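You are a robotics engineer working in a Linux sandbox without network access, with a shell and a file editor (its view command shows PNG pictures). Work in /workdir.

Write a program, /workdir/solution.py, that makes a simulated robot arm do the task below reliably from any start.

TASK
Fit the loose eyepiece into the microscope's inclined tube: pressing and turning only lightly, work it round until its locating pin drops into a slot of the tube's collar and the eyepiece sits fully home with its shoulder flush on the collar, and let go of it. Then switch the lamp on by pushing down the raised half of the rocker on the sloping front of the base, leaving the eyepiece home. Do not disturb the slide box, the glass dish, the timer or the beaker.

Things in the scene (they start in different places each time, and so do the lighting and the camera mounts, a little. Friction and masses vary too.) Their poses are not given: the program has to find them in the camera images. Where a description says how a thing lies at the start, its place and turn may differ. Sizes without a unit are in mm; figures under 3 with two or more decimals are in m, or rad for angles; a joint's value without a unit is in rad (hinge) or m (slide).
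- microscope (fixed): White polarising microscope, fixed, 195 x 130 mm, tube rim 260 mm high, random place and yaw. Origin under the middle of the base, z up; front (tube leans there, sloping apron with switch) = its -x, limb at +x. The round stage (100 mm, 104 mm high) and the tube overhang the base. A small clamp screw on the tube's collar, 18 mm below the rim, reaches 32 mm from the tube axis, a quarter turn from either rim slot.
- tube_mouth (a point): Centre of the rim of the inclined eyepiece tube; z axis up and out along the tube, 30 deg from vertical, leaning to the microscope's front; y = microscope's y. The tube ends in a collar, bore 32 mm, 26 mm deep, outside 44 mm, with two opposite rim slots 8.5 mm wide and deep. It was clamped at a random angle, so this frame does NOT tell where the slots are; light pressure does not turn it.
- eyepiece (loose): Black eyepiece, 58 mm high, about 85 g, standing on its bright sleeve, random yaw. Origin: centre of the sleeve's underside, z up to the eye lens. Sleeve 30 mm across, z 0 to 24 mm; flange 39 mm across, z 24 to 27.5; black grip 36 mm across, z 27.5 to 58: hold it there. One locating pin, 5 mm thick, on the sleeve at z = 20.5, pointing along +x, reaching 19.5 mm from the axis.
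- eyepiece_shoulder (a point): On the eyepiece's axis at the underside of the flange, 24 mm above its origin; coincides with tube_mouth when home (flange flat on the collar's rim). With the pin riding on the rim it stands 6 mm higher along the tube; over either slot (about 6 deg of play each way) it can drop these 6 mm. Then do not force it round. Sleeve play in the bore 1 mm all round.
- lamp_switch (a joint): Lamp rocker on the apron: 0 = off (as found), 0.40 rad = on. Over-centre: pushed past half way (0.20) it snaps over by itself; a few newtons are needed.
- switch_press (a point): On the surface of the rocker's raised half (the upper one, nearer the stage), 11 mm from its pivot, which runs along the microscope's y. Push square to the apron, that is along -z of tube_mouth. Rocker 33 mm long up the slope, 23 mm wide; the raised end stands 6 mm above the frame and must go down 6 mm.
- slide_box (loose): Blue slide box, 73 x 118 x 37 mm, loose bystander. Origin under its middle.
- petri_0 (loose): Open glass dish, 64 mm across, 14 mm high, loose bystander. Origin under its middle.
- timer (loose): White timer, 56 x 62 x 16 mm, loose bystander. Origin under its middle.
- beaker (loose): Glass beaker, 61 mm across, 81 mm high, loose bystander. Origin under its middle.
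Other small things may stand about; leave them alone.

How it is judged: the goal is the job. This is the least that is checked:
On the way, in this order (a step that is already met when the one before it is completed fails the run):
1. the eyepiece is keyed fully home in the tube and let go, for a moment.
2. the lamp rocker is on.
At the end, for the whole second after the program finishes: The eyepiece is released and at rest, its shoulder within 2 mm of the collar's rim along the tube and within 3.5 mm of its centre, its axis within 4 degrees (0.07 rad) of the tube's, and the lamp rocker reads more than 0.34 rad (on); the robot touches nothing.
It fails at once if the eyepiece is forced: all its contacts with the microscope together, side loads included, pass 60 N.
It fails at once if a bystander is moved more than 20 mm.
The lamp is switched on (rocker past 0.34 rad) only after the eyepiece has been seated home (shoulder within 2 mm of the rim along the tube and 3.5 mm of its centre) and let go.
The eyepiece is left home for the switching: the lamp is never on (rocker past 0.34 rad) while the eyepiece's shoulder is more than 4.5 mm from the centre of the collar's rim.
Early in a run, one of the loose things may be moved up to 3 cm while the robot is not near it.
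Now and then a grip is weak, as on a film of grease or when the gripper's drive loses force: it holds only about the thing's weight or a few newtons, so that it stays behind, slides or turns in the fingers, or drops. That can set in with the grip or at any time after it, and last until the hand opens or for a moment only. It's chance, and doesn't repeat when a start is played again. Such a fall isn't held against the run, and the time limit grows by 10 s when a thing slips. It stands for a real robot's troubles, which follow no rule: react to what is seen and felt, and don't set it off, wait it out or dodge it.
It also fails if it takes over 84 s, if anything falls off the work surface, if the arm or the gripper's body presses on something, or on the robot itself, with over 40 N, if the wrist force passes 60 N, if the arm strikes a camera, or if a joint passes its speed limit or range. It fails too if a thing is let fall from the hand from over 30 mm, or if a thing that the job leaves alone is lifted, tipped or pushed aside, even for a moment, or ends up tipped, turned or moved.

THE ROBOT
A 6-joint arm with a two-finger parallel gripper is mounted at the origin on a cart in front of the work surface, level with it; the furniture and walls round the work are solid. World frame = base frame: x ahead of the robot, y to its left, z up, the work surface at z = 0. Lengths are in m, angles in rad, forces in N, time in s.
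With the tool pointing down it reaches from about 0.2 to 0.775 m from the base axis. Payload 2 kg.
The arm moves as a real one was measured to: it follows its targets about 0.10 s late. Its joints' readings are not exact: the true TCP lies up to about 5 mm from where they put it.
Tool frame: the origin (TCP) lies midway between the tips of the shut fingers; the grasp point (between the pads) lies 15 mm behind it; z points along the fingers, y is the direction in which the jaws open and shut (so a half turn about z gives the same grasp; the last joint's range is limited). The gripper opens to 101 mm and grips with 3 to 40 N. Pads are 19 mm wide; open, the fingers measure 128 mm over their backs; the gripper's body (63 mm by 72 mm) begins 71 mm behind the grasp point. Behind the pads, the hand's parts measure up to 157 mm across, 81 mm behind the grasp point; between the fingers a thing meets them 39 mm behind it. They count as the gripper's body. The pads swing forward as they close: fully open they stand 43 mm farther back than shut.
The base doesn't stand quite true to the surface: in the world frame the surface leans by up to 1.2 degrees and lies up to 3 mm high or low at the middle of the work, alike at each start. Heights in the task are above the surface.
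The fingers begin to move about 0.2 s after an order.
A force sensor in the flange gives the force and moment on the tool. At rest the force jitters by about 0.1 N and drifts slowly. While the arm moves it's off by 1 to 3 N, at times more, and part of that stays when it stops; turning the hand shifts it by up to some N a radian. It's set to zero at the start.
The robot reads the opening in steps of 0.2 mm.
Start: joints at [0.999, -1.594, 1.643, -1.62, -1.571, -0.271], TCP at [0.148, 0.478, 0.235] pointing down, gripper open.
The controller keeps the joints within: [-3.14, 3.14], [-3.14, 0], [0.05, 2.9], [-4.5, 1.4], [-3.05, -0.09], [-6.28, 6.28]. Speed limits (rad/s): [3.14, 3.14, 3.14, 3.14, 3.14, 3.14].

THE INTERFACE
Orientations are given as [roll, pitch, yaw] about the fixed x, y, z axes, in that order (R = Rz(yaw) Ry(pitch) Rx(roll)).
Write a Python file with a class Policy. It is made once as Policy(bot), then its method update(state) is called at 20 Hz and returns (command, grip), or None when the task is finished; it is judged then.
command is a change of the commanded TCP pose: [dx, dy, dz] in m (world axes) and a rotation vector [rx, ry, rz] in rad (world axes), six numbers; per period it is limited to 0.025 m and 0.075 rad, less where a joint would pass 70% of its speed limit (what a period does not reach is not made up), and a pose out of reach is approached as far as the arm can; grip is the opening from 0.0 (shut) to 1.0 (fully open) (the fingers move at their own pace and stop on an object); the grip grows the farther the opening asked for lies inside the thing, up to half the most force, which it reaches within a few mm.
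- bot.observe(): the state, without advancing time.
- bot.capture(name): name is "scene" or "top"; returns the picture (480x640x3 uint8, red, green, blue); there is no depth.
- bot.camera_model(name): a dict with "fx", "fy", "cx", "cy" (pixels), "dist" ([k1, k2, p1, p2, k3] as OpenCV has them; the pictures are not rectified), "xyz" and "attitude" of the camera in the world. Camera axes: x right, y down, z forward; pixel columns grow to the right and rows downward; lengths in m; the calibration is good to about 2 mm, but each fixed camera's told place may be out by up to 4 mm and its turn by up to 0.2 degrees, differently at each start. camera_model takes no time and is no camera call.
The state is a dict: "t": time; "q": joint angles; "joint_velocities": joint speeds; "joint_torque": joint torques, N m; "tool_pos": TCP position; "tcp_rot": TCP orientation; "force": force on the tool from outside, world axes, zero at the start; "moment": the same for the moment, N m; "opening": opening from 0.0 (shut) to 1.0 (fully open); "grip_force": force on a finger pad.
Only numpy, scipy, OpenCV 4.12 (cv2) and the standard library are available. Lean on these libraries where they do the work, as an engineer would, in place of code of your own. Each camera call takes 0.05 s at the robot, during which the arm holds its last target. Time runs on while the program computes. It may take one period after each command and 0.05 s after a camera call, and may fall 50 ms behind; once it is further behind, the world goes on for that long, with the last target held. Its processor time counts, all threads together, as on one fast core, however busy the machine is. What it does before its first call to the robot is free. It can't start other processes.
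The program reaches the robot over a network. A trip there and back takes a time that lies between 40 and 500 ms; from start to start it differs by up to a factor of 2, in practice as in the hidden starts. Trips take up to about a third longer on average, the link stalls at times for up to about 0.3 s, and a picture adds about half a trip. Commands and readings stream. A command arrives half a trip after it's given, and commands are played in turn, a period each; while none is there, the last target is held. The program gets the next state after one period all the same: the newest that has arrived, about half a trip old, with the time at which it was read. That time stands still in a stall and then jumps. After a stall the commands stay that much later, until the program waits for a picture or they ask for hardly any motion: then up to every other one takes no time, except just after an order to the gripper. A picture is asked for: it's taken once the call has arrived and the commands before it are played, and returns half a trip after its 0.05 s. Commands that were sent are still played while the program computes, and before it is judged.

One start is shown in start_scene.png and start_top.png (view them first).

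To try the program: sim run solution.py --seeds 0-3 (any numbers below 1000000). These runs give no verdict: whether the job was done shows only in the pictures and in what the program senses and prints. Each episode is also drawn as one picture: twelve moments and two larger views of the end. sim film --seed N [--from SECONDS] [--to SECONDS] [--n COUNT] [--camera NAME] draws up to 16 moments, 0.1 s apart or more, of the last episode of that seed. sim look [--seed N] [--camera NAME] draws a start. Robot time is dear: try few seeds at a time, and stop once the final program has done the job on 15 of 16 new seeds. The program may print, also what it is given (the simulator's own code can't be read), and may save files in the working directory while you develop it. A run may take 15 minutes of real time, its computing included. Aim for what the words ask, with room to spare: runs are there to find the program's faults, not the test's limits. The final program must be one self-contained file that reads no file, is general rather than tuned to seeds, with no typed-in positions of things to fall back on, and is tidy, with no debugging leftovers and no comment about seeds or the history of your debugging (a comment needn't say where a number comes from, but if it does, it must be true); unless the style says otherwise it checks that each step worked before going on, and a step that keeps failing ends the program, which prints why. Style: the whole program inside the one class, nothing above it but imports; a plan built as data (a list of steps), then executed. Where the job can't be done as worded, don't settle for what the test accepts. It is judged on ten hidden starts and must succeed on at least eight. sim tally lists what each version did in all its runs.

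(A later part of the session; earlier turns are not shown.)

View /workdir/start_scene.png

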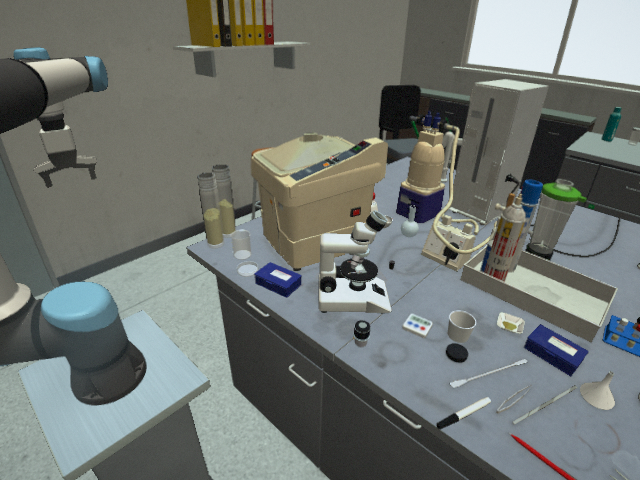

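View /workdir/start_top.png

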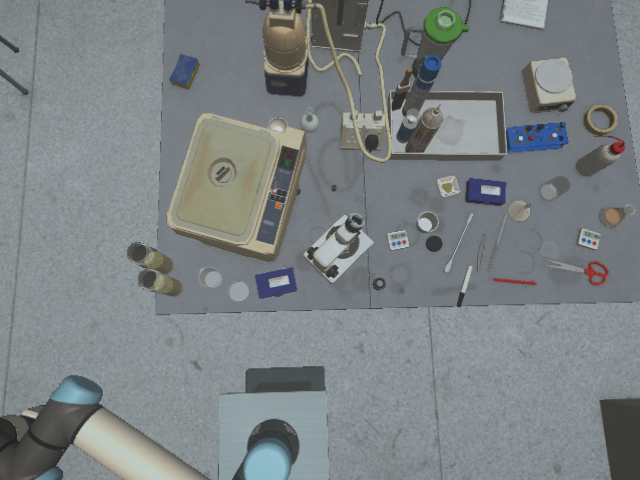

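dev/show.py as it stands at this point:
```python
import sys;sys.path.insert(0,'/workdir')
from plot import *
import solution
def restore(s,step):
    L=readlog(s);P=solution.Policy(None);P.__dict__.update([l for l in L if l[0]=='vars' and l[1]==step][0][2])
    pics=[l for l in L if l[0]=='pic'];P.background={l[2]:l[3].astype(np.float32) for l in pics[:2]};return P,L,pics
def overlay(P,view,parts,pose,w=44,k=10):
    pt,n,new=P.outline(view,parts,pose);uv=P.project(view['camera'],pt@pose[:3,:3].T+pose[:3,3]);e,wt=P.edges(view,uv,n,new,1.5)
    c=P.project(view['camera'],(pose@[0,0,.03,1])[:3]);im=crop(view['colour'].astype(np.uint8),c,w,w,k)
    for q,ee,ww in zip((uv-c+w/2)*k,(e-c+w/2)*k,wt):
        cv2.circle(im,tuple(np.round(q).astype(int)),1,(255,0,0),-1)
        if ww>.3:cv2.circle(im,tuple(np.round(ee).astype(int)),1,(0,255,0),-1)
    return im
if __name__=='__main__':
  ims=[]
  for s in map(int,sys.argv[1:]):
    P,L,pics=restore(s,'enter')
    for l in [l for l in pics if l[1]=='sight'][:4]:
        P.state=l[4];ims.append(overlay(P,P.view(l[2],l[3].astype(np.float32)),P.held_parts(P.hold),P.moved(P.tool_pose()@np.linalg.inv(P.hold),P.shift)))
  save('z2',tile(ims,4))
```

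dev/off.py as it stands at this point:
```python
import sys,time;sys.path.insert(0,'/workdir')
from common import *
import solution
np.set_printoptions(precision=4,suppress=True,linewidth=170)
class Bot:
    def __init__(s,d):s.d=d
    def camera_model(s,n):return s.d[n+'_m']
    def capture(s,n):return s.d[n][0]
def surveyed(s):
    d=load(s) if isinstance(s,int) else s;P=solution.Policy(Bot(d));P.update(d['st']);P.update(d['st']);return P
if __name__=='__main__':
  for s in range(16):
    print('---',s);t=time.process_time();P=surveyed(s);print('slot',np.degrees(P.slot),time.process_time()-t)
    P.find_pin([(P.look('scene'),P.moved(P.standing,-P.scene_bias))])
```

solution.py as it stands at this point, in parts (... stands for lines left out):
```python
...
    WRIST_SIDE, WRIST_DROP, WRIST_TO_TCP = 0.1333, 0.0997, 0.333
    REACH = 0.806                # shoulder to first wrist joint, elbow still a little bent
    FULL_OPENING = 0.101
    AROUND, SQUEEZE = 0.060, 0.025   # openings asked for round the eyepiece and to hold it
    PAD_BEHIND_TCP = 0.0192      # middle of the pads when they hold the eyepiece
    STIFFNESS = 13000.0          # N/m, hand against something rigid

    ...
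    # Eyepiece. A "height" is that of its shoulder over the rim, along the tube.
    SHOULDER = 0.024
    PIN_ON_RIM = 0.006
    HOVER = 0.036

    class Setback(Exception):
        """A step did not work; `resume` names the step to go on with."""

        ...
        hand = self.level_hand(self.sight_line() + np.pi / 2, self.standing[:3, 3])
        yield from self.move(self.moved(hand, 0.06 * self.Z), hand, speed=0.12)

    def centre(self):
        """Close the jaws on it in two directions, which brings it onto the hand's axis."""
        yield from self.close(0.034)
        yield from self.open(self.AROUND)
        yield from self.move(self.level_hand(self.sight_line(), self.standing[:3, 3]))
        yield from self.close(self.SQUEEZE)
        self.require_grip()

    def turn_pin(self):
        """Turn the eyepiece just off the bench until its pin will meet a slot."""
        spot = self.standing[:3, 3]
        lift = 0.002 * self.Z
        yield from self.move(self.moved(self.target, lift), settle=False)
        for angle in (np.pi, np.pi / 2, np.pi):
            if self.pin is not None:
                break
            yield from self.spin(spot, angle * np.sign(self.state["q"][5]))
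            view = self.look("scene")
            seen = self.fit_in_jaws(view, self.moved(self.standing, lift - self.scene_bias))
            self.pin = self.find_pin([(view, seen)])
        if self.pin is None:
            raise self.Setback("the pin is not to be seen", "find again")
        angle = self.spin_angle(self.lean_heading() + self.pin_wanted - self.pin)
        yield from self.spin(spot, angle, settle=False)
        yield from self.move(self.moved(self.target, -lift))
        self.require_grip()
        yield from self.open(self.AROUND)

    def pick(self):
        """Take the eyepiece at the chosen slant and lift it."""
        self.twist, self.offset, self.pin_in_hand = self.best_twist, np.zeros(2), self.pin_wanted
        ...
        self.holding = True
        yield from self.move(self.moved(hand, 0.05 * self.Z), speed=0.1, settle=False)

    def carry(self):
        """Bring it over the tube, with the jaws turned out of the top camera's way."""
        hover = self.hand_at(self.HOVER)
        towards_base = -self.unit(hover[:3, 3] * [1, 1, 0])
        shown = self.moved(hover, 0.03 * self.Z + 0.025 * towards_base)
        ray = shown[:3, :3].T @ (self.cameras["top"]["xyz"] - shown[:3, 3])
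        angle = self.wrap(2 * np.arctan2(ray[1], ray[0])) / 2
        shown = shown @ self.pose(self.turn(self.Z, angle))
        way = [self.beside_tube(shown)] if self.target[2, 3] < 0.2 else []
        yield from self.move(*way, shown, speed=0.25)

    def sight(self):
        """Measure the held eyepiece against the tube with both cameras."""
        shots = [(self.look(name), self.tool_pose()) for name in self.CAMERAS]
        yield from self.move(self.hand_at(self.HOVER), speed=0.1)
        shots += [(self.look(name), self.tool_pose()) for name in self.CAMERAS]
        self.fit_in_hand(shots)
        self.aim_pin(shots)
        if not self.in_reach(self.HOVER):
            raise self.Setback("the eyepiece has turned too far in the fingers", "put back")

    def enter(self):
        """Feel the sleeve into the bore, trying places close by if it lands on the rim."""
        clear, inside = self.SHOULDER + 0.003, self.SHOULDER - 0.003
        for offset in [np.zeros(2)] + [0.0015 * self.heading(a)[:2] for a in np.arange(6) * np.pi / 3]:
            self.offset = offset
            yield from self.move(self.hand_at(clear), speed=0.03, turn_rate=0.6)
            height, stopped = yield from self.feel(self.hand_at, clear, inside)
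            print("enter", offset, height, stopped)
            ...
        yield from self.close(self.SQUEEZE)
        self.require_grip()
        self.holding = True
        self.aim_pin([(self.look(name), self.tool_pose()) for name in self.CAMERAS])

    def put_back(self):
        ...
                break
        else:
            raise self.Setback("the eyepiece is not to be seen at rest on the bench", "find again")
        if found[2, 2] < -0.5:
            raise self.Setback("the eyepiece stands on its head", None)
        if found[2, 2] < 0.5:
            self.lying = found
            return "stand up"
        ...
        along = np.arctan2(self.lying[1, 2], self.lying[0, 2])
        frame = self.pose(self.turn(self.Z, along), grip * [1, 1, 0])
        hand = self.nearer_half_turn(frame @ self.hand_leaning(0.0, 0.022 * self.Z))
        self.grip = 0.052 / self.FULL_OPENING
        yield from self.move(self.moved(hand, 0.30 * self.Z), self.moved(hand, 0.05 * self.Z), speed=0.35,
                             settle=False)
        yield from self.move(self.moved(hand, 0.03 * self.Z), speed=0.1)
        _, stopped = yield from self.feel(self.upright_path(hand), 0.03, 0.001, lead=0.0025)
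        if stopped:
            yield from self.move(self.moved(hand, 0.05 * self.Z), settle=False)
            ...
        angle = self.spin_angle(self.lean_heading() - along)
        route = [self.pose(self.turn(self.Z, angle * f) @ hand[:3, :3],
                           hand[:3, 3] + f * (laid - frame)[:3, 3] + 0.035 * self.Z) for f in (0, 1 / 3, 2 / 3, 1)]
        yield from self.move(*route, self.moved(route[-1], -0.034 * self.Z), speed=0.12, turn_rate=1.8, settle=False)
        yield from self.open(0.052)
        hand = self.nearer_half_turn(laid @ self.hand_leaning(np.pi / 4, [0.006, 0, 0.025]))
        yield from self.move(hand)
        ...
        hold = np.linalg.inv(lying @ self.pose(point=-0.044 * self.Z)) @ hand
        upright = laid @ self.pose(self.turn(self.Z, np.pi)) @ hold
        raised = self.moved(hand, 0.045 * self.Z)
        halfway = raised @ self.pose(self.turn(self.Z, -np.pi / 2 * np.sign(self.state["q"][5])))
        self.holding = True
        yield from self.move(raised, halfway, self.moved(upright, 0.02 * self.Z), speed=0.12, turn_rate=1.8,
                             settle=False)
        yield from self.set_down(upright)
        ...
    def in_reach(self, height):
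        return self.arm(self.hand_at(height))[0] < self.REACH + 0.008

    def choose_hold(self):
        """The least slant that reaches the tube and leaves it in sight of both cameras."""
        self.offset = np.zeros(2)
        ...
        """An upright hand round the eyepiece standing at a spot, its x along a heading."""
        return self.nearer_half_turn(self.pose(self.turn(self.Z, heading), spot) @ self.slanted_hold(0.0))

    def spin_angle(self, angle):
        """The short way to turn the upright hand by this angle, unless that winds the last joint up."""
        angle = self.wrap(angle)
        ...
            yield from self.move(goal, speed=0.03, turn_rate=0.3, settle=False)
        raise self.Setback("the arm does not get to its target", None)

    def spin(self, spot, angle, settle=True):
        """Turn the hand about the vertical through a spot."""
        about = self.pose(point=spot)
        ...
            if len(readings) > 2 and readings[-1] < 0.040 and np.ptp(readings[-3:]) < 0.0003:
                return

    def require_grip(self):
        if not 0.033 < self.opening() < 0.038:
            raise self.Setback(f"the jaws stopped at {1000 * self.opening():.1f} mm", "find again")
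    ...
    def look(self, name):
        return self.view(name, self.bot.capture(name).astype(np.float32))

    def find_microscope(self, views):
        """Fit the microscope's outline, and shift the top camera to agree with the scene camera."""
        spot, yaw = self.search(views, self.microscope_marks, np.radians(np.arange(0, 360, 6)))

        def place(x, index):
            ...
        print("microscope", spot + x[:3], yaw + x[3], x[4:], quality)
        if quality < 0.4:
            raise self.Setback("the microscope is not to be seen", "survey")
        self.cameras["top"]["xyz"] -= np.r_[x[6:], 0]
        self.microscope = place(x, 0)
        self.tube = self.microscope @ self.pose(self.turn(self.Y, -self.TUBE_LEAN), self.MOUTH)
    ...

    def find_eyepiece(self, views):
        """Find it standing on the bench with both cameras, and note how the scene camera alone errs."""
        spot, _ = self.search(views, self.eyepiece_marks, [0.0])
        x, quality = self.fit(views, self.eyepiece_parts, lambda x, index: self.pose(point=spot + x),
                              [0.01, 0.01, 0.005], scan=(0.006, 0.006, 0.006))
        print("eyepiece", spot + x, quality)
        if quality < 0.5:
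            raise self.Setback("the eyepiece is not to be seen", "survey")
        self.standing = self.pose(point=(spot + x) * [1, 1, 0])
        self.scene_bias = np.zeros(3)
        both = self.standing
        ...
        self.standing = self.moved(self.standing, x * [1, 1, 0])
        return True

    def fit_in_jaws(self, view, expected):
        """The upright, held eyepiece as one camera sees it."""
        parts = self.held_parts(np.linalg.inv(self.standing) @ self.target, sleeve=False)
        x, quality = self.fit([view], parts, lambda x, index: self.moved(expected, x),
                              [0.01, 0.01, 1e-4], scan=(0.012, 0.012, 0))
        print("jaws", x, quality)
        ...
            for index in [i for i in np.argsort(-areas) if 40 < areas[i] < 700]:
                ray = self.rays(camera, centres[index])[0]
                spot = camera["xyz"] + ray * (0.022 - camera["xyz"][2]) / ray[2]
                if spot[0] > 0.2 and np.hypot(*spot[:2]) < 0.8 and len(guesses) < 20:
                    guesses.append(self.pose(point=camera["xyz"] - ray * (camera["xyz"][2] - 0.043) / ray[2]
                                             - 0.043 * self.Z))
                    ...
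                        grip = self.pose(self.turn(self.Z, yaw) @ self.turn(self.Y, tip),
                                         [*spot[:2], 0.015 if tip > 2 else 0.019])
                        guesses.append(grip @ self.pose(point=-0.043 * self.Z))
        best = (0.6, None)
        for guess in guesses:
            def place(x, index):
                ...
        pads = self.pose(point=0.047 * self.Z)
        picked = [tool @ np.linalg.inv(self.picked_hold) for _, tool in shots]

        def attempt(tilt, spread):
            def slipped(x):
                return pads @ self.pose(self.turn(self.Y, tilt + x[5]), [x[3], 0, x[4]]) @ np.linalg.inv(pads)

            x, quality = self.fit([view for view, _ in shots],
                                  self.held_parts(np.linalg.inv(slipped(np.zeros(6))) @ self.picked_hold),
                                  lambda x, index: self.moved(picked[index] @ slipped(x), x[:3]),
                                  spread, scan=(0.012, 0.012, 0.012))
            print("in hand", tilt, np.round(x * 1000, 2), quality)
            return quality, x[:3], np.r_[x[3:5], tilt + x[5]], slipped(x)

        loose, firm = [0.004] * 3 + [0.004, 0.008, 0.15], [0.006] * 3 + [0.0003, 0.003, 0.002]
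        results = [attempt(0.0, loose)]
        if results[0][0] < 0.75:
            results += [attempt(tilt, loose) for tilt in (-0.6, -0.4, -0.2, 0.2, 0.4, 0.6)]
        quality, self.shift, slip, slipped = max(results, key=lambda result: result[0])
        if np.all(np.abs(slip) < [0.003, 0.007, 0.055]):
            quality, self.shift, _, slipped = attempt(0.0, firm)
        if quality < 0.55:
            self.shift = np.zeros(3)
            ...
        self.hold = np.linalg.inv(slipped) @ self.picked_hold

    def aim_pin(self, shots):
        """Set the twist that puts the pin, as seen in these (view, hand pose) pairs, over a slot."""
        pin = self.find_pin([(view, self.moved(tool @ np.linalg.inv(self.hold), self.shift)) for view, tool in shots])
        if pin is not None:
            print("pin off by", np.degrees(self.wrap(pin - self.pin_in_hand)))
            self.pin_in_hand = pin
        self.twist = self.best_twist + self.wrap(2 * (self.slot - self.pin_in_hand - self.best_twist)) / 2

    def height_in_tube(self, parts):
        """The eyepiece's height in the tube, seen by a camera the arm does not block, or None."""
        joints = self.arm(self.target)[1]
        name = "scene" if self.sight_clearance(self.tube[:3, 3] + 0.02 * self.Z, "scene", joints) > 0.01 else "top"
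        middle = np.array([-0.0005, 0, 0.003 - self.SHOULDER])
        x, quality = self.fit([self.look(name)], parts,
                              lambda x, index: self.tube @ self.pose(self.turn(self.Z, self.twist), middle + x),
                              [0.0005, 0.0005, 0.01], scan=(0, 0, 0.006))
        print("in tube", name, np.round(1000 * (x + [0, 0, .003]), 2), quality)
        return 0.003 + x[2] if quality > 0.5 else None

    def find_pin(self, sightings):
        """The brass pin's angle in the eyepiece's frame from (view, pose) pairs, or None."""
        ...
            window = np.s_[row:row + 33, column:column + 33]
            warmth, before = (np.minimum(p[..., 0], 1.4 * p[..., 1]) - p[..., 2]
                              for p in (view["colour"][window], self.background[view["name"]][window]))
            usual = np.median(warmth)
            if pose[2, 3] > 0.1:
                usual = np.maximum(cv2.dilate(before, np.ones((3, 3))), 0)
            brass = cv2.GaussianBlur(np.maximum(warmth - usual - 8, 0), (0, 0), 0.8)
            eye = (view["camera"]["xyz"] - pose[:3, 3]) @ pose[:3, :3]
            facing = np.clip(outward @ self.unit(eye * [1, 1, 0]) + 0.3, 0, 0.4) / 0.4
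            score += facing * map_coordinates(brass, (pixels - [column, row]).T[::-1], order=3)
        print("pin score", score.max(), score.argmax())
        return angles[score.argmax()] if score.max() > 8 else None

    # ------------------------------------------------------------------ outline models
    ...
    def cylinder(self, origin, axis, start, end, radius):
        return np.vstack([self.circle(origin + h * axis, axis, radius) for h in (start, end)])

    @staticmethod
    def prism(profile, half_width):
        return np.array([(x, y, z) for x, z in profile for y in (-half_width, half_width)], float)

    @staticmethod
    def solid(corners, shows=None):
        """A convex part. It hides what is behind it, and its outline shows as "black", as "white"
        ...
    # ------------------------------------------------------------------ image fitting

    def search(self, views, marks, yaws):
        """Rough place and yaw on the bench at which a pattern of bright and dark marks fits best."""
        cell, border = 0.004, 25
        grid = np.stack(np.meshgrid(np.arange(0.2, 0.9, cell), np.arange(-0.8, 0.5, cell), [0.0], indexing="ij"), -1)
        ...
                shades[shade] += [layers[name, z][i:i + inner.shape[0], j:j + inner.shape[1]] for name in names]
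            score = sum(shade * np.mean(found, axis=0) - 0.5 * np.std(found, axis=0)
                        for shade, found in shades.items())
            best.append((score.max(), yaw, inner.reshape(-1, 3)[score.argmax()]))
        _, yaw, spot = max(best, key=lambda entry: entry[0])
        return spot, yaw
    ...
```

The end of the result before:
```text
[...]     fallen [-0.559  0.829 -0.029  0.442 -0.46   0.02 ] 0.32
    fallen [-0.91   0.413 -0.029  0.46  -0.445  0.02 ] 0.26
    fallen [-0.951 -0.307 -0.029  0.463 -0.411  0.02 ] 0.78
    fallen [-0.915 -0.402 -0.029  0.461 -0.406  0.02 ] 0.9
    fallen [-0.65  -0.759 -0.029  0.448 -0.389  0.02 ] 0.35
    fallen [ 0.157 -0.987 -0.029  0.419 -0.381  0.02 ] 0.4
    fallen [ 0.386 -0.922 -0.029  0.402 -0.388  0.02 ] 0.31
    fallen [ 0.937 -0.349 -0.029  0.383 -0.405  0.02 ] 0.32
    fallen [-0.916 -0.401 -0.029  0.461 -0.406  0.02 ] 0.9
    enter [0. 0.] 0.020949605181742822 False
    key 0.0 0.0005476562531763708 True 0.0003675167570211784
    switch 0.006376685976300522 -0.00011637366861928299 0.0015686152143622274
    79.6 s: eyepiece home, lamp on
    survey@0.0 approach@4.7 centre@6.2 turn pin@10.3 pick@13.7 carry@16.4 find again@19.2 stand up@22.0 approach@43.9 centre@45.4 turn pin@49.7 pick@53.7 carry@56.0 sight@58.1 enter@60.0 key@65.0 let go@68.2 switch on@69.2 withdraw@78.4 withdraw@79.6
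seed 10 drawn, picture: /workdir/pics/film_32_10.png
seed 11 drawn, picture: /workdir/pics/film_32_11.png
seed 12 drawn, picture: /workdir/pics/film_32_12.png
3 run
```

```bash
cd /workdir; grep -A60 'seed 11:' dev/last.log | grep -E 'pin|track|jaws'; cd dev; python3 - <<'E'
from show import *
ims=[]
for s in (5,11):
    P,L,pics=restore(s,'approach')
    for l in [l for l in pics if l[1] in('approach','turn pin','sight')][:10]:
        ims.append(crop(l[3],P.project(P.cameras[l[2]],l[5][:3,3]*[1,1,0]+[0,0,.03] if l[1]!='sight' else l[5][:3,3]),40,40,9));cv2.putText(ims[-1],'%d %s %.1f'%(s,l[1],l[4]['t']),(5,20),0,.6,(255,0,0))
save('z2',tile(ims,5))
plotlog(10,27,50,'a',H=120);plotlog(11,22,70,'b',H=120)
r=lambda n:cv2.imread(f'../pics/{n}.png');cv2.imwrite('../pics/z.png',np.vstack([r('a'),r('b')]))
E
```

View /workdir/pics/z2.png

View /workdir/pics/z.png

```text
    track [-9.14197925e-04 -4.49352948e-04 -4.70872934e-06] 1.0
    track [-8.27404826e-03  2.57424647e-02 -4.73755006e-06] 1.0
    pin score 13.772621154785156 149
    track [ 7.96689501e-03  6.27055088e-03 -3.68202219e-06] 0.9615384615384616
    pin score 3.8389861477444065e-16 309
    jaws [-3.31219250e-03 -3.65526197e-04 -2.84719672e-06] 1.0
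    pin score 1.8998216390609741 276
    jaws [-1.97424518e-03  8.47601597e-04 -1.47176270e-07] 1.0
    pin score 3.7419490851032906e-17 298
    jaws [-2.47720812e-03  9.66692972e-04 -1.80544713e-07] 1.0
    pin score 1.4313068444113336e-17 286
    67.6 s, turn pin: the pin is not to be seen
    track [-4.16669693e-03 -1.01850590e-03 -4.56295856e-06] 1.0
    track [ 7.50411939e-17  6.26147618e-17 -2.68577919e-22] 1.0
    pin score 0.0 0
    jaws [-3.38400574e-03 -2.80767955e-04 -2.58676674e-06] 1.0
    pin score 25.171142578125 193
    track [-1.60875957e-03 -7.84326175e-04 -5.60380363e-06] 0.968421052631579
    track [-1.29178822e-02  9.05818909e-03 -5.71650080e-06] 0.9789473684210527
    pin score 49.62070846557617 233
```

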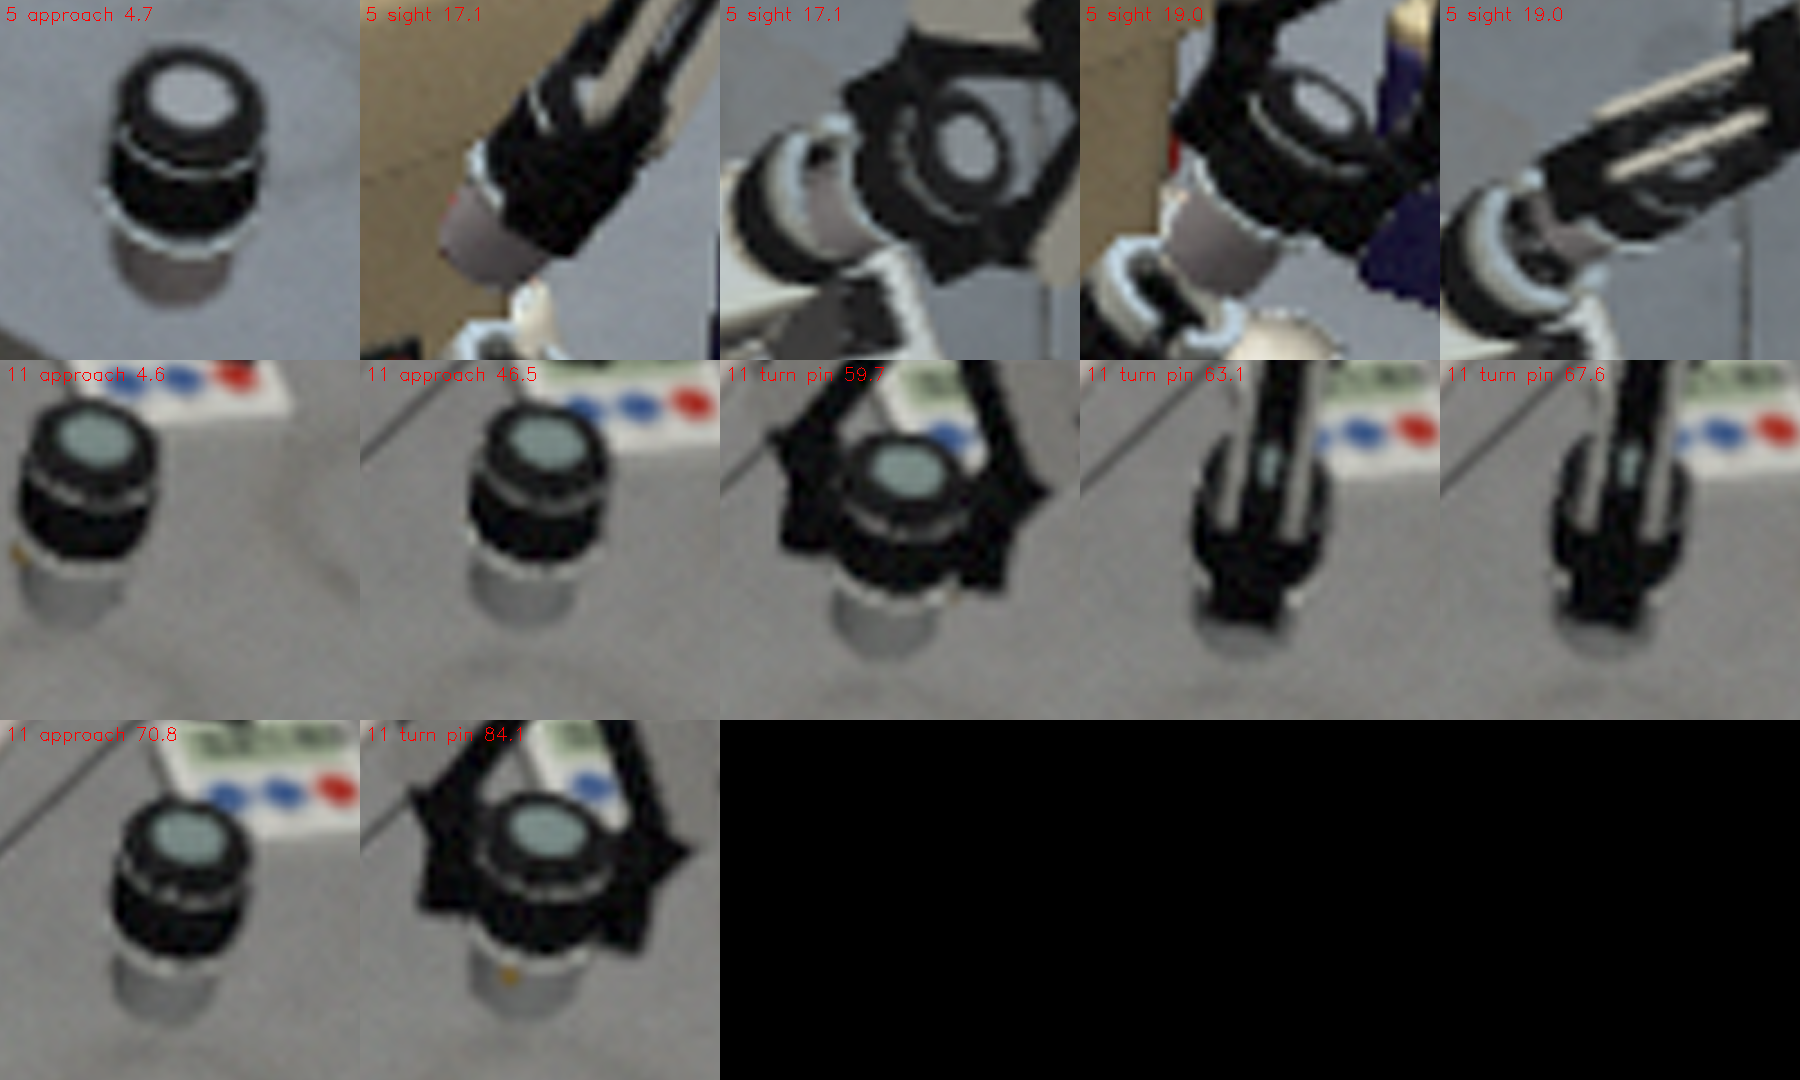

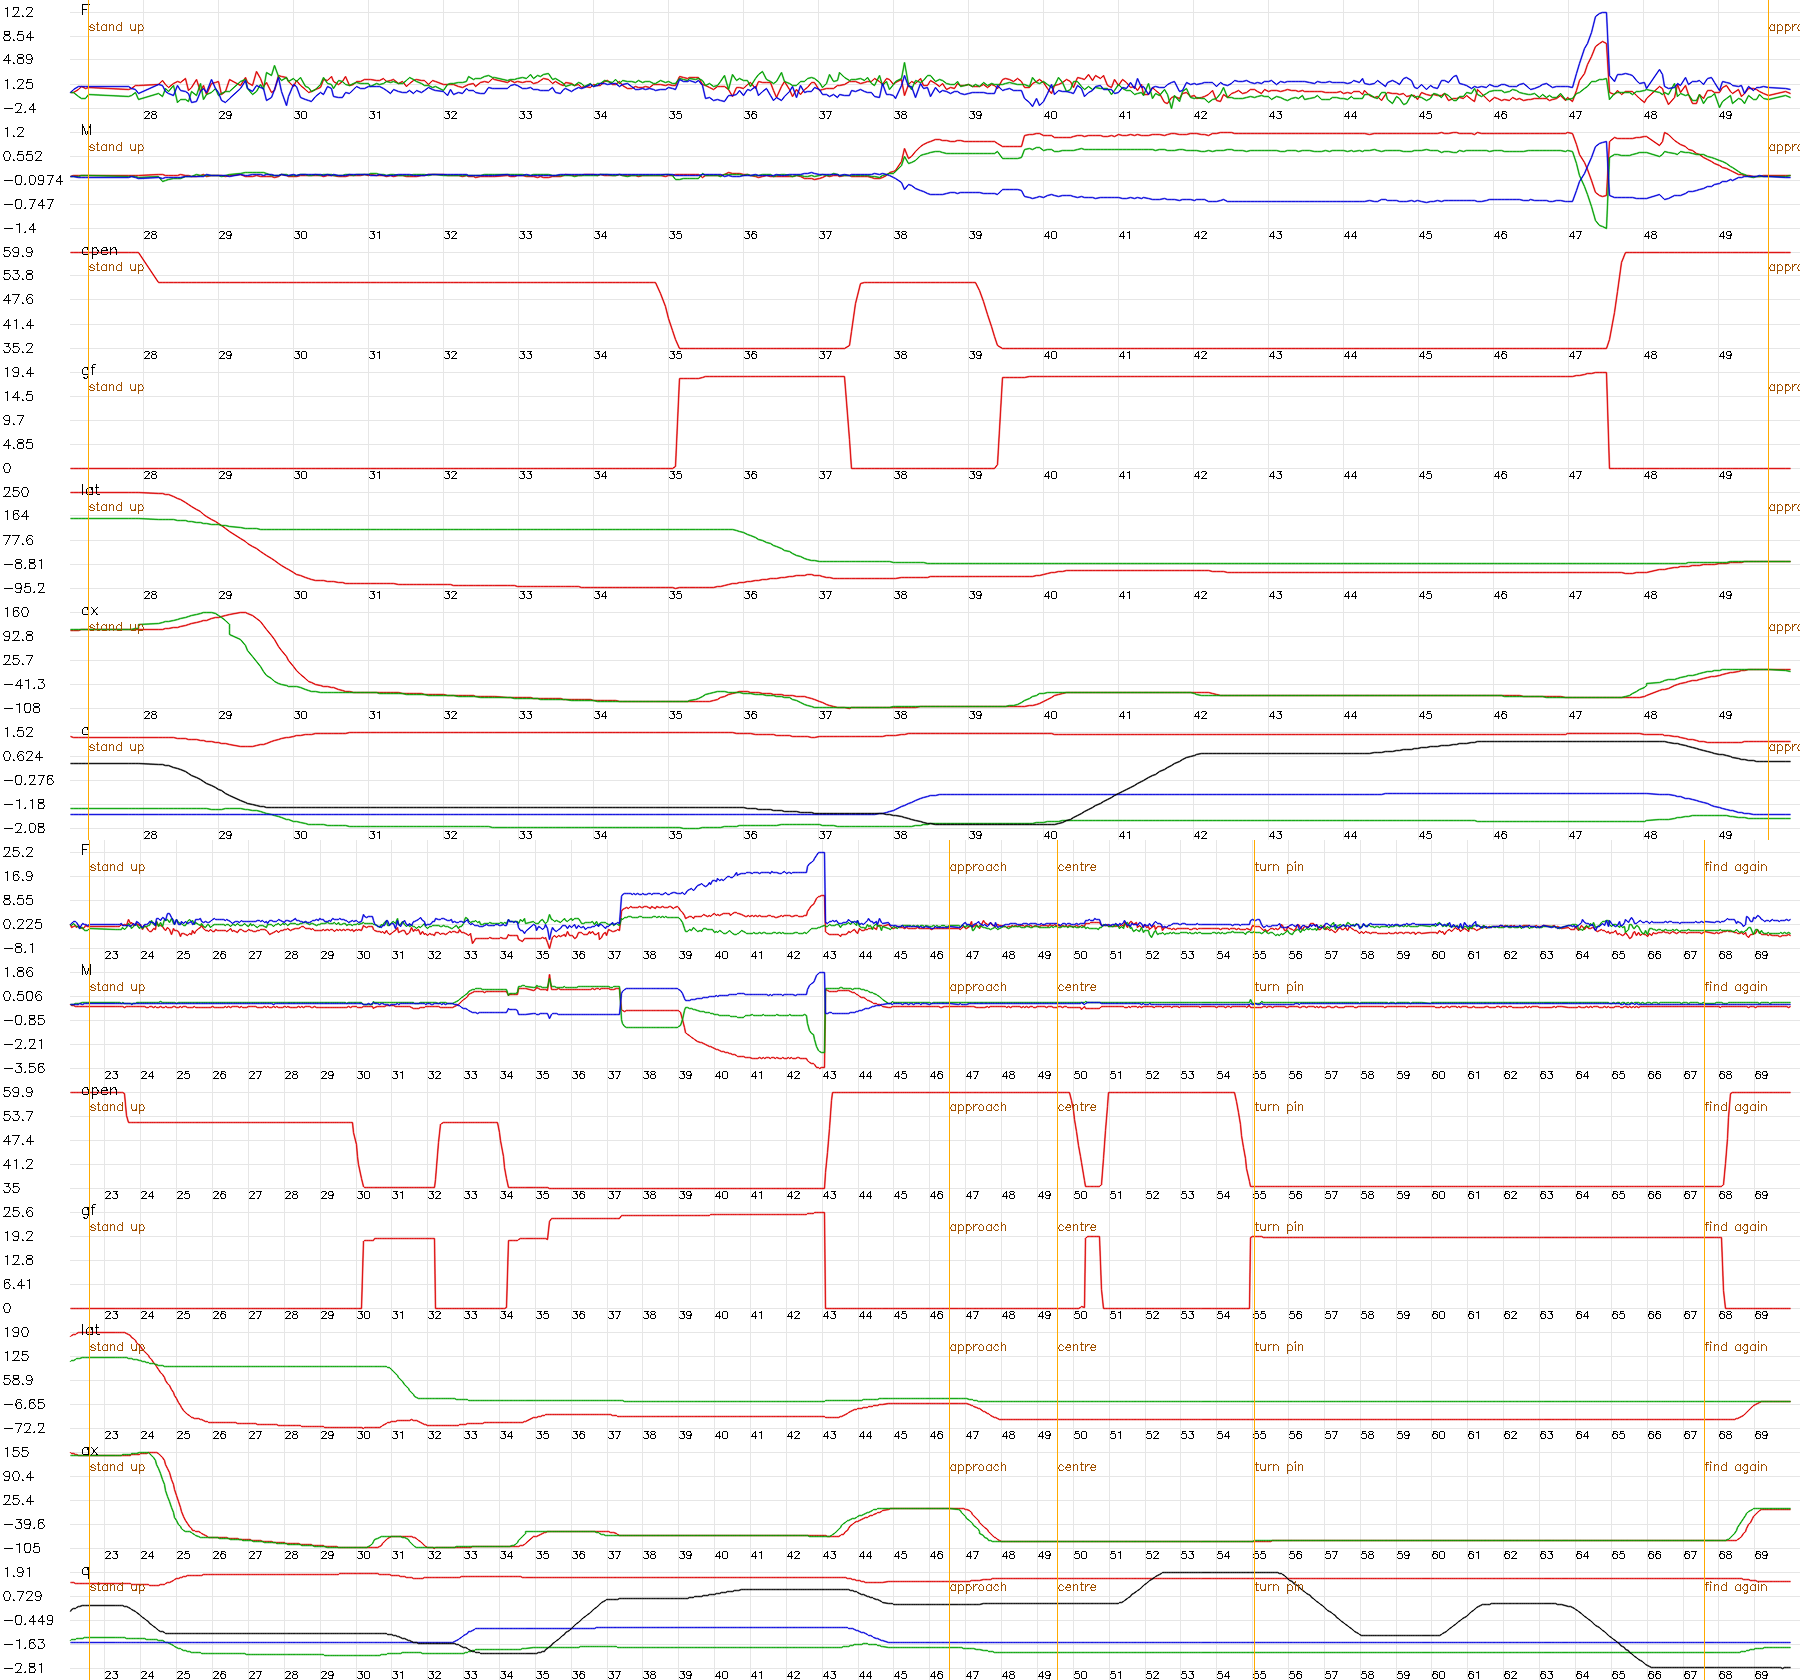

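```bash
cd /workdir; python3 - <<'E'
t=open('solution.py').read()
def rep(a,b,new):
    global t
    i=t.index(a);j=t.index(b,i);t=t[:i]+new+t[j:]
def sub(a,b):
    global t
    assert a in t,a
    t=t.replace(a,b)
sub("speed=0.12, turn_rate=1.8, settle=False)","speed=0.12, settle=False)")
sub('''speed=0.12, turn_rate=1.8,
                             settle=False)''',"speed=0.12, settle=False)")
sub("    AROUND, SQUEEZE = 0.060, 0.025   # openings asked for round the eyepiece and to hold it\n",
"    AROUND, LOOSE, SQUEEZE = 0.060, 0.051, 0.025   # openings: to go round the eyepiece, free it, hold it\n")
rep("    def centre(self):","    def pick(self)",'''    def centre(self):
        """Close the jaws on it in two directions, which brings it onto the hand's axis."""
        yield from self.close(0.034)
        yield from self.grip_across(self.sight_line(), self.AROUND)

    def turn_pin(self):
        """Turn the eyepiece just off the bench until its pin is seen, then so that it will meet a slot."""
        for angle in (np.pi, np.pi / 2, np.pi):
            if self.pin is not None:
                break
            if angle < np.pi:   # unseen from either side, so it lies under a finger
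                yield from self.move(self.level_hand_here())
                yield from self.grip_across(self.sight_line() + np.pi / 2, self.LOOSE)
            yield from self.spin(angle * np.copysign(1, self.state["q"][5]))
            yield from self.settle()
            view = self.look("scene")
            self.pin = self.find_pin([(view, self.fit_in_jaws(view))])
        if self.pin is None:
            raise self.Setback("the pin is not to be seen", "find again")
        yield from self.spin(self.spin_angle(self.lean_heading() + self.pin_wanted - self.pin))
        yield from self.move(self.level_hand_here())
        self.require_grip()
        yield from self.open(self.LOOSE)

''')
rep("    def spin(self","    def feel(",'''    def spin(self, angle):
        """Lift the upright hand a little off its gripping height and turn it about the vertical."""
        lifted = self.moved(self.level_hand_here(), self.SPIN_LIFT * self.Z)
        yield from self.move(*(self.pose(self.turn(self.Z, angle * f) @ lifted[:3, :3], lifted[:3, 3])
                               for f in (0, 1 / 3, 2 / 3, 1)), settle=False)

''')
sub("    HOVER = 0.036\n","    HOVER = 0.036\n    SPIN_LIFT = 0.002\n")
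sub('''    def spin_angle''','''    def level_hand_here(self):
        """The upright hand, turned as it is, at the height at which it grips the standing eyepiece."""
        return self.pose(self.target[:3, :3], self.standing[:3, 3] + self.slanted_hold(0.0)[:3, 3])

    def spin_angle''')
sub('''    def require_grip''','''    def grip_across(self, heading, width):
        """Free the standing eyepiece and grip it again with the hand's x along a heading."""
        yield from self.open(width)
        yield from self.move(self.level_hand(heading, self.standing[:3, 3]))
        yield from self.close(self.SQUEEZE)
        self.require_grip()

    def require_grip''')
sub('''    def fit_in_jaws(self, view, expected):
        """The upright, held eyepiece as one camera sees it."""
        parts = self.held_parts(np.linalg.inv(self.standing) @ self.target, sleeve=False)
''','''    def fit_in_jaws(self, view):
        """The upright eyepiece, held just off the bench, as the scene camera sees it."""
        parts = self.held_parts(np.linalg.inv(self.standing) @ self.level_hand_here(), sleeve=False)
        expected = self.moved(self.standing, self.SPIN_LIFT * self.Z - self.scene_bias)
''')
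rep("    def carry(self)","    def enter(self)",'''    def carry(self):
        """Bring it over the tube, with the jaws turned out of the top camera's way."""
        hover = self.hand_at(self.HOVER)
        shown = self.over_tube()
        ray = shown[:3, :3].T @ (self.cameras["top"]["xyz"] - shown[:3, 3])
        shown = shown @ self.pose(self.turn(self.Z, self.wrap(2 * np.arctan2(ray[1], ray[0])) / 2))
        way = [self.beside_tube(shown)] if self.target[2, 3] < 0.2 else []
        yield from self.move(*way, shown, speed=0.25)

    def sight(self):
        """Measure the held eyepiece and its pin against the tube, with both cameras."""
        shots = self.shoot()
        self.fit_in_hand(shots)
        self.require_reach()
        yield from self.move(self.hand_at(self.HOVER), speed=0.1)
        shots += self.shoot()
        self.fit_in_hand(shots)
        if not self.aim_pin(shots):
            quarter = np.copysign(np.pi / 2, -self.state["q"][5])
            half_turn = [self.over_tube() @ self.pose(self.turn(self.Z, k * quarter)) for k in range(3)]
            yield from self.move(*half_turn, speed=0.1)
            self.aim_pin(self.shoot())
            yield from self.move(*half_turn[1::-1], settle=False)
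        self.require_reach()
        yield from self.move(self.hand_at(self.HOVER), speed=0.1, settle=False)

'''.replace("        hover = self.hand_at(self.HOVER)\n        shown =","        shown ="))
sub('''    def choose_hold''','''    def require_reach(self):
        if not self.in_reach(self.HOVER):
            raise self.Setback("the eyepiece has turned too far in the fingers", "put back")

    def over_tube(self):
        """A hand pose with room under it for an eyepiece that hangs lower than it should."""
        hover = self.hand_at(self.HOVER)
        return self.moved(hover, 0.03 * self.Z - 0.025 * self.unit(hover[:3, 3] * [1, 1, 0]))

    def choose_hold''')
sub("self.aim_pin([(self.look(name), self.tool_pose()) for name in self.CAMERAS])","self.aim_pin(self.shoot())")
sub('''    def find_microscope''','''    def shoot(self):
        """(view, hand pose) from each camera; the arm must be at rest."""
        return [(self.look(name), self.tool_pose()) for name in self.CAMERAS]

    def find_microscope''')
sub('''self.best_twist)) / 2
''','''self.best_twist)) / 2
        return pin is not None
''')
sub("as seen in these (view, hand pose) pairs, over a slot.","as seen in the shots, over a slot. False if it is not seen.")
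# in-hand multistart
sub('''        def attempt(tilt, spread):
            def slipped(x):
                return pads @ self.pose(self.turn(self.Y, tilt + x[5]), [x[3], 0, x[4]]) @ np.linalg.inv(pads)
''','''        def attempt(spread, slide=0.0, tilt=0.0):
            def slipped(x):
                return pads @ self.pose(self.turn(self.Y, tilt + x[5]), [x[3], 0, slide + x[4]]) @ np.linalg.inv(pads)
''')
sub("np.r_[x[3:5], tilt + x[5]]","x[3:] + [0, slide, tilt]")
sub("attempt(0.0, loose)]","attempt(loose)]");sub("attempt(0.0, firm)","attempt(firm)")
sub("[attempt(tilt, loose) for tilt in (-0.6, -0.4, -0.2, 0.2, 0.4, 0.6)]","[attempt(loose, slide, tilt) for slide in (0, -0.012) for tilt in (-0.5, -0.25, 0, 0.25, 0.5)]")
sub('print("in hand", tilt,','print("in hand", slide, tilt,')
# camera choice
rep("        joints = self.arm(self.target)[1]\n        name =","        middle =",'''        joints = self.arm(self.target)[1]

        def hindrance(name):
            ray = self.target[:3, :3].T @ (self.cameras[name]["xyz"] - self.tube[:3, 3])
            blocked = self.sight_clearance(self.tube[:3, 3] + 0.02 * self.Z, name, joints) < 0.005
            return 2 * blocked + abs(self.unit(ray[:2])[1])

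        name = min(self.CAMERAS, key=hindrance)
''')
sub("seen by a camera the arm does not block, or None.","by the camera that arm and fingers hinder least, or None.")
# pin
rep("            usual = np.median(warmth)","            eye = (view",'''            speck = cv2.morphologyEx(np.maximum(warmth, 0), cv2.MORPH_TOPHAT, np.ones((5, 5)))
            brass = np.minimum(speck, warmth - cv2.dilate(before, np.ones((3, 3))))
            brass = cv2.GaussianBlur(np.maximum(brass - 10, 0), (0, 0), 0.8)
''')
sub("score.max() > 8","score.max() > 6")
# fallen
sub('''        if found[2, 2] < -0.5:
            raise self.Setback("the eyepiece stands on its head", None)
''','''        x, y, _, _ = np.linalg.solve(self.microscope, found @ [0, 0, 0.044, 1])
        if -0.125 < x < 0.14 and abs(y) < 0.105:
            raise self.Setback("the eyepiece lies too close to the microscope for the hand", None)
''')
rep("                if spot[0] > 0.2 and","        best = (0.6",'''                if spot[0] > 0.2 and np.hypot(*spot[:2]) < 0.8 and len(guesses) < 39:
                    upright = camera["xyz"] + ray * (0.043 - camera["xyz"][2]) / ray[2]
                    guesses.append(self.pose(point=upright * [1, 1, 0]))
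                    guesses += [self.pose(self.turn(self.Z, yaw) @ self.turn(self.Y, 1.6), [*spot[:2], 0.019])
                                @ self.pose(point=-0.043 * self.Z) for yaw in np.arange(12) * np.pi / 6]
''')
sub("self.grip = 0.052 / self.FULL_OPENING","self.grip = self.LOOSE / self.FULL_OPENING");sub("self.open(0.052)","self.open(self.LOOSE)")
sub("0.03, 0.001, lead=0.0025","0.03, 0.002, lead=0.003")
sub('-np.pi / 2 * np.sign(self.state["q"][5])','np.copysign(np.pi / 2, -self.state["q"][5])')
# several candidates
rep("        spot, yaw = self.search(views, self.microscope_marks","        self.cameras[\"top\"][\"xyz\"] -=",'''        for spot, yaw in self.search(views, self.microscope_marks, np.radians(np.arange(0, 360, 6))):
            def place(x, index):
                pose = self.pose(Rotation.from_euler("zyx", [yaw + x[3], x[4], x[5]]).as_matrix(), spot + x[:3])
                return self.moved(pose, index * np.r_[x[6:], 0])

            spread = [0.02, 0.02, 0.006, 0.2, 0.01, 0.01, 0.005, 0.005]
            x, quality = self.fit(views, self.microscope_parts, place, spread, ranges=(4, 3, 2, 1.5, 1.5))
            print("microscope", spot + x[:3], yaw + x[3], x[4:], quality)
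            if quality > 0.65:
                break
        else:
            raise self.Setback("the microscope is not to be seen", "survey")
''')
rep("        spot, _ = self.search(views, self.eyepiece_marks","        self.standing = self.pose(point=(spot",'''        for spot, _ in self.search(views, self.eyepiece_marks, [0.0]):
            x, quality = self.fit(views, self.eyepiece_parts, lambda x, index: self.pose(point=spot + x),
                                  [0.01, 0.01, 0.005], scan=(0.006, 0.006, 0.006))
            print("eyepiece", spot + x, quality)
            if quality > 0.72:
                break
        else:
            raise self.Setback("the eyepiece is not to be seen", "survey")
''')
sub('"""Rough place and yaw on the bench at which a pattern of bright and dark marks fits best."""','"""The few rough (place, yaw) on the bench at which a pattern of bright and dark marks fits best."""')
rep("            best.append((score.max()","    @staticmethod\n    def sample",'''            peaks = score == cv2.dilate(score, np.ones((9, 9)))
            order = np.argsort(-score[peaks])[:5]
            best += [(value, spot, yaw) for value, spot in zip(score[peaks][order], inner[peaks][order])]
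        return [entry[1:] for entry in sorted(best, key=lambda entry: -entry[0])[:5]]

''')
sub('''        parts = self.held_parts(np.linalg.inv(self.standing)''','''        parts = self.held_parts(np.linalg.inv(self.standing)''')
open('solution.py','w').write(t)
E
cd dev; python3 off.py | grep -E 'pin|---|eyep|micr' | awk '{printf "%s ",($1=="---"?"\n"$2:($1=="pin"?$3" "$4:$NF))}'; echo; python3 - <<'E'
from show import *
import io,contextlib
for s in (5,6,7,8,10,12):
    P,L,pics=restore(s,'enter');shots=[]
    for l in [l for l in pics if l[1]=='sight'][:4]:
        P.state=l[4];shots.append((P.view(l[2],l[3].astype(np.float32)),P.tool_pose()))
    print(s);P.fit_in_hand(shots[:2]);P.fit_in_hand(shots);P.aim_pin(shots)
E
```

```text

0 0.8282647584973166 0.9411764705882353 0.0 0 
1 0.9086206896551724 0.9787234042553191 0.0 0 
2 0.8211805555555556 0.9858156028368794 0.0 0 
3 0.8808724832214765 0.993006993006993 25.435420989990234 172 
4 0.8247787610619469 0.9733333333333334 39.45057678222656 177 
5 0.8636363636363636 0.9736842105263158 0.0 0 
6 0.9002976190476191 0.9856115107913669 12.406377792358398 159 
7 0.8236331569664903 0.9929078014184397 0.0 0 
8 0.8603066439522998 0.9716312056737588 26.53978157043457 209 
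9 0.878682842287695 1.0 35.41748809814453 222 
10 0.8455743879472694 0.9927536231884058 22.351293563842773 253 
11 0.8482293423271501 0.9929577464788732 18.00172996520996 148 
12 0.8511705685618729 0.9871794871794872 30.386669158935547 233 
13 0.8715083798882681 0.9798657718120806 0.0 0 
14 0.8784246575342466 0.9863945578231292 0.0 0 
15 0.8517179023508138 1.0 6.356361389160156 281 
5
in hand 0.0 0.0 [ 2.000e-02 -8.200e-01 -5.000e-02 -6.000e-01  1.660e+00  3.799e+01] 0.896551724137931
in hand 0.0 0.0 [ 0.83 -2.37 -0.58 -0.    0.17  0.34] 0.896551724137931
in hand 0.0 0.0 [ 0.43 -1.7  -0.8  -0.51  0.28  4.35] 0.9235294117647059
in hand 0.0 0.0 [ 0.48 -1.26 -1.7  -0.27  1.29  0.24] 0.9230769230769231
pin score 1.299136968005353e-05 191
6
in hand 0.0 0.0 [ 2.21  1.39  1.49  0.88  4.99 24.52] 0.7252747252747253
in hand 0 -0.5 [ 2.89 -0.55 -2.23 -4.73 -4.58 -2.41] 0.41237113402061853
in hand 0 -0.25 [  2.13   1.22   1.4    0.77   4.95 266.24] 0.6582278481012658
in hand 0 0 [ 2.21  1.39  1.49  0.88  4.99 24.52] 0.7252747252747253
in hand 0 0.25 [   3.31    0.17    0.25   -0.5     2.   -106.18] 0.5604395604395604
in hand 0 0.5 [ 0.53  3.09  1.53  2.9   1.61 21.56] 0.38823529411764707
in hand -0.012 -0.5 [ 4.030e+00 -1.510e+00 -1.000e-02 -3.180e+00  6.960e+00  6.169e+01] 0.44660194174757284
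in hand -0.012 -0.25 [ 3.8300e+00 -1.4200e+00  4.0000e-02 -2.7700e+00  7.8500e+00  2.9574e+02] 0.5760869565217391
in hand -0.012 0 [ 3.860e+00 -1.390e+00  5.000e-02 -2.690e+00  7.890e+00  6.365e+01] 0.6407766990291263
in hand -0.012 0.25 [ 3.9500e+00 -1.4500e+00  3.0000e-02 -2.9000e+00  7.6200e+00 -1.5042e+02] 0.5495495495495496
in hand -0.012 0.5 [ 1.11  1.64  2.37  1.69  9.18 17.68] 0.35
in hand 0.0 0.0 [ 2.78 -0.1   4.78  0.    0.73  0.29] 0.7282608695652174
in hand 0.0 0.0 [ 2.4   1.32  1.26  0.09  3.85 -0.35] 0.7888888888888889
in hand 0.0 0.0 [ 2.95 -0.11  3.99  0.02  0.69 -0.04] 0.7944444444444444
pin score 37.83686399459839 359
pin off by 0.0
7
in hand 0.0 0.0 [-0.44 -2.74 -0.24 -1.33  2.39 29.23] 0.8181818181818182
in hand 0.0 0.0 [ 0.61 -4.9   0.07 -0.01  0.35  0.26] 0.8636363636363636
in hand 0.0 0.0 [ 0.44 -4.37 -0.83 -0.08  1.08  9.11] 0.8705882352941177
in hand 0.0 0.0 [ 0.59 -4.78 -0.2  -0.08  0.28  0.25] 0.8705882352941177
pin score 69.87021446228027 52
pin off by 0.0
8
in hand 0.0 0.0 [  0.89  -3.21  -0.53  -3.66   4.35 -11.9 ] 0.7888888888888889
in hand 0.0 0.0 [  3.13  -6.14  -0.98  -0.81   2.09 -13.46] 0.7953216374269005
in hand 0.0 0.0 [ 3.18 -6.09 -1.37 -0.08  2.77 -0.06] 0.8070175438596491
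pin score 81.85427284240723 352
pin off by 0.0
10
in hand 0.0 0.0 [ 3.03 -0.22  0.81 -0.16  3.6  56.56] 0.7441860465116279
in hand 0 -0.5 [ 2.6400e+00 -8.3000e-01  1.9000e-01 -9.8000e-01  3.0100e+00  5.0693e+02] 0.6268656716417911
in hand 0 -0.25 [  2.8   -0.41   0.61  -0.39   3.51 294.22] 0.6901408450704225
in hand 0 0 [ 3.03 -0.22  0.81 -0.16  3.6  56.56] 0.7441860465116279
in hand 0 0.25 [   3.37   -0.25    0.77   -0.21    3.51 -179.2 ] 0.7142857142857143
in hand 0 0.5 [ 2.4   1.49  1.79  1.66  0.78 42.83] 0.4418604651162791
in hand -0.012 -0.5 [  3.73  -3.01  -0.26  -5.23   6.3  236.83] 0.45263157894736844
in hand -0.012 -0.25 [  3.84  -3.2   -0.31  -7.12   5.83 290.89] 0.5714285714285714
in hand -0.012 0 [ 3.04 -0.58  0.94 -0.35 14.92 53.18] 0.6938775510204082
in hand -0.012 0.25 [   3.62   -0.64    0.88   -0.44   14.67 -136.02] 0.6391752577319587
in hand -0.012 0.5 [ 2.03  0.53  3.44  1.24 10.95 68.02] 0.3917525773195876
in hand 0.0 0.0 [ 3.12 -1.08  0.03 -0.46  2.21  7.68] 0.8411764705882353
in hand 0.0 0.0 [ 3.36 -0.62 -0.82 -0.1   3.15  0.18] 0.8411764705882353
pin score 19.005111992352653 279
pin off by 0.0
12
in hand 0.0 0.0 [-0.79 -2.8  -0.94 -1.89 -0.12 -0.2 ] 0.8488372093023255
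in hand 0.0 0.0 [-0.04 -4.23 -1.9  -0.01 -0.05 -0.  ] 0.8488372093023255
in hand 0.0 0.0 [ 0.13 -4.36 -1.76 -0.35 -1.05 -1.13] 0.847953216374269
in hand 0.0 0.0 [ 0.1  -4.02 -2.48 -0.11 -0.12  0.08] 0.8538011695906432
pin score 0.0 0
```

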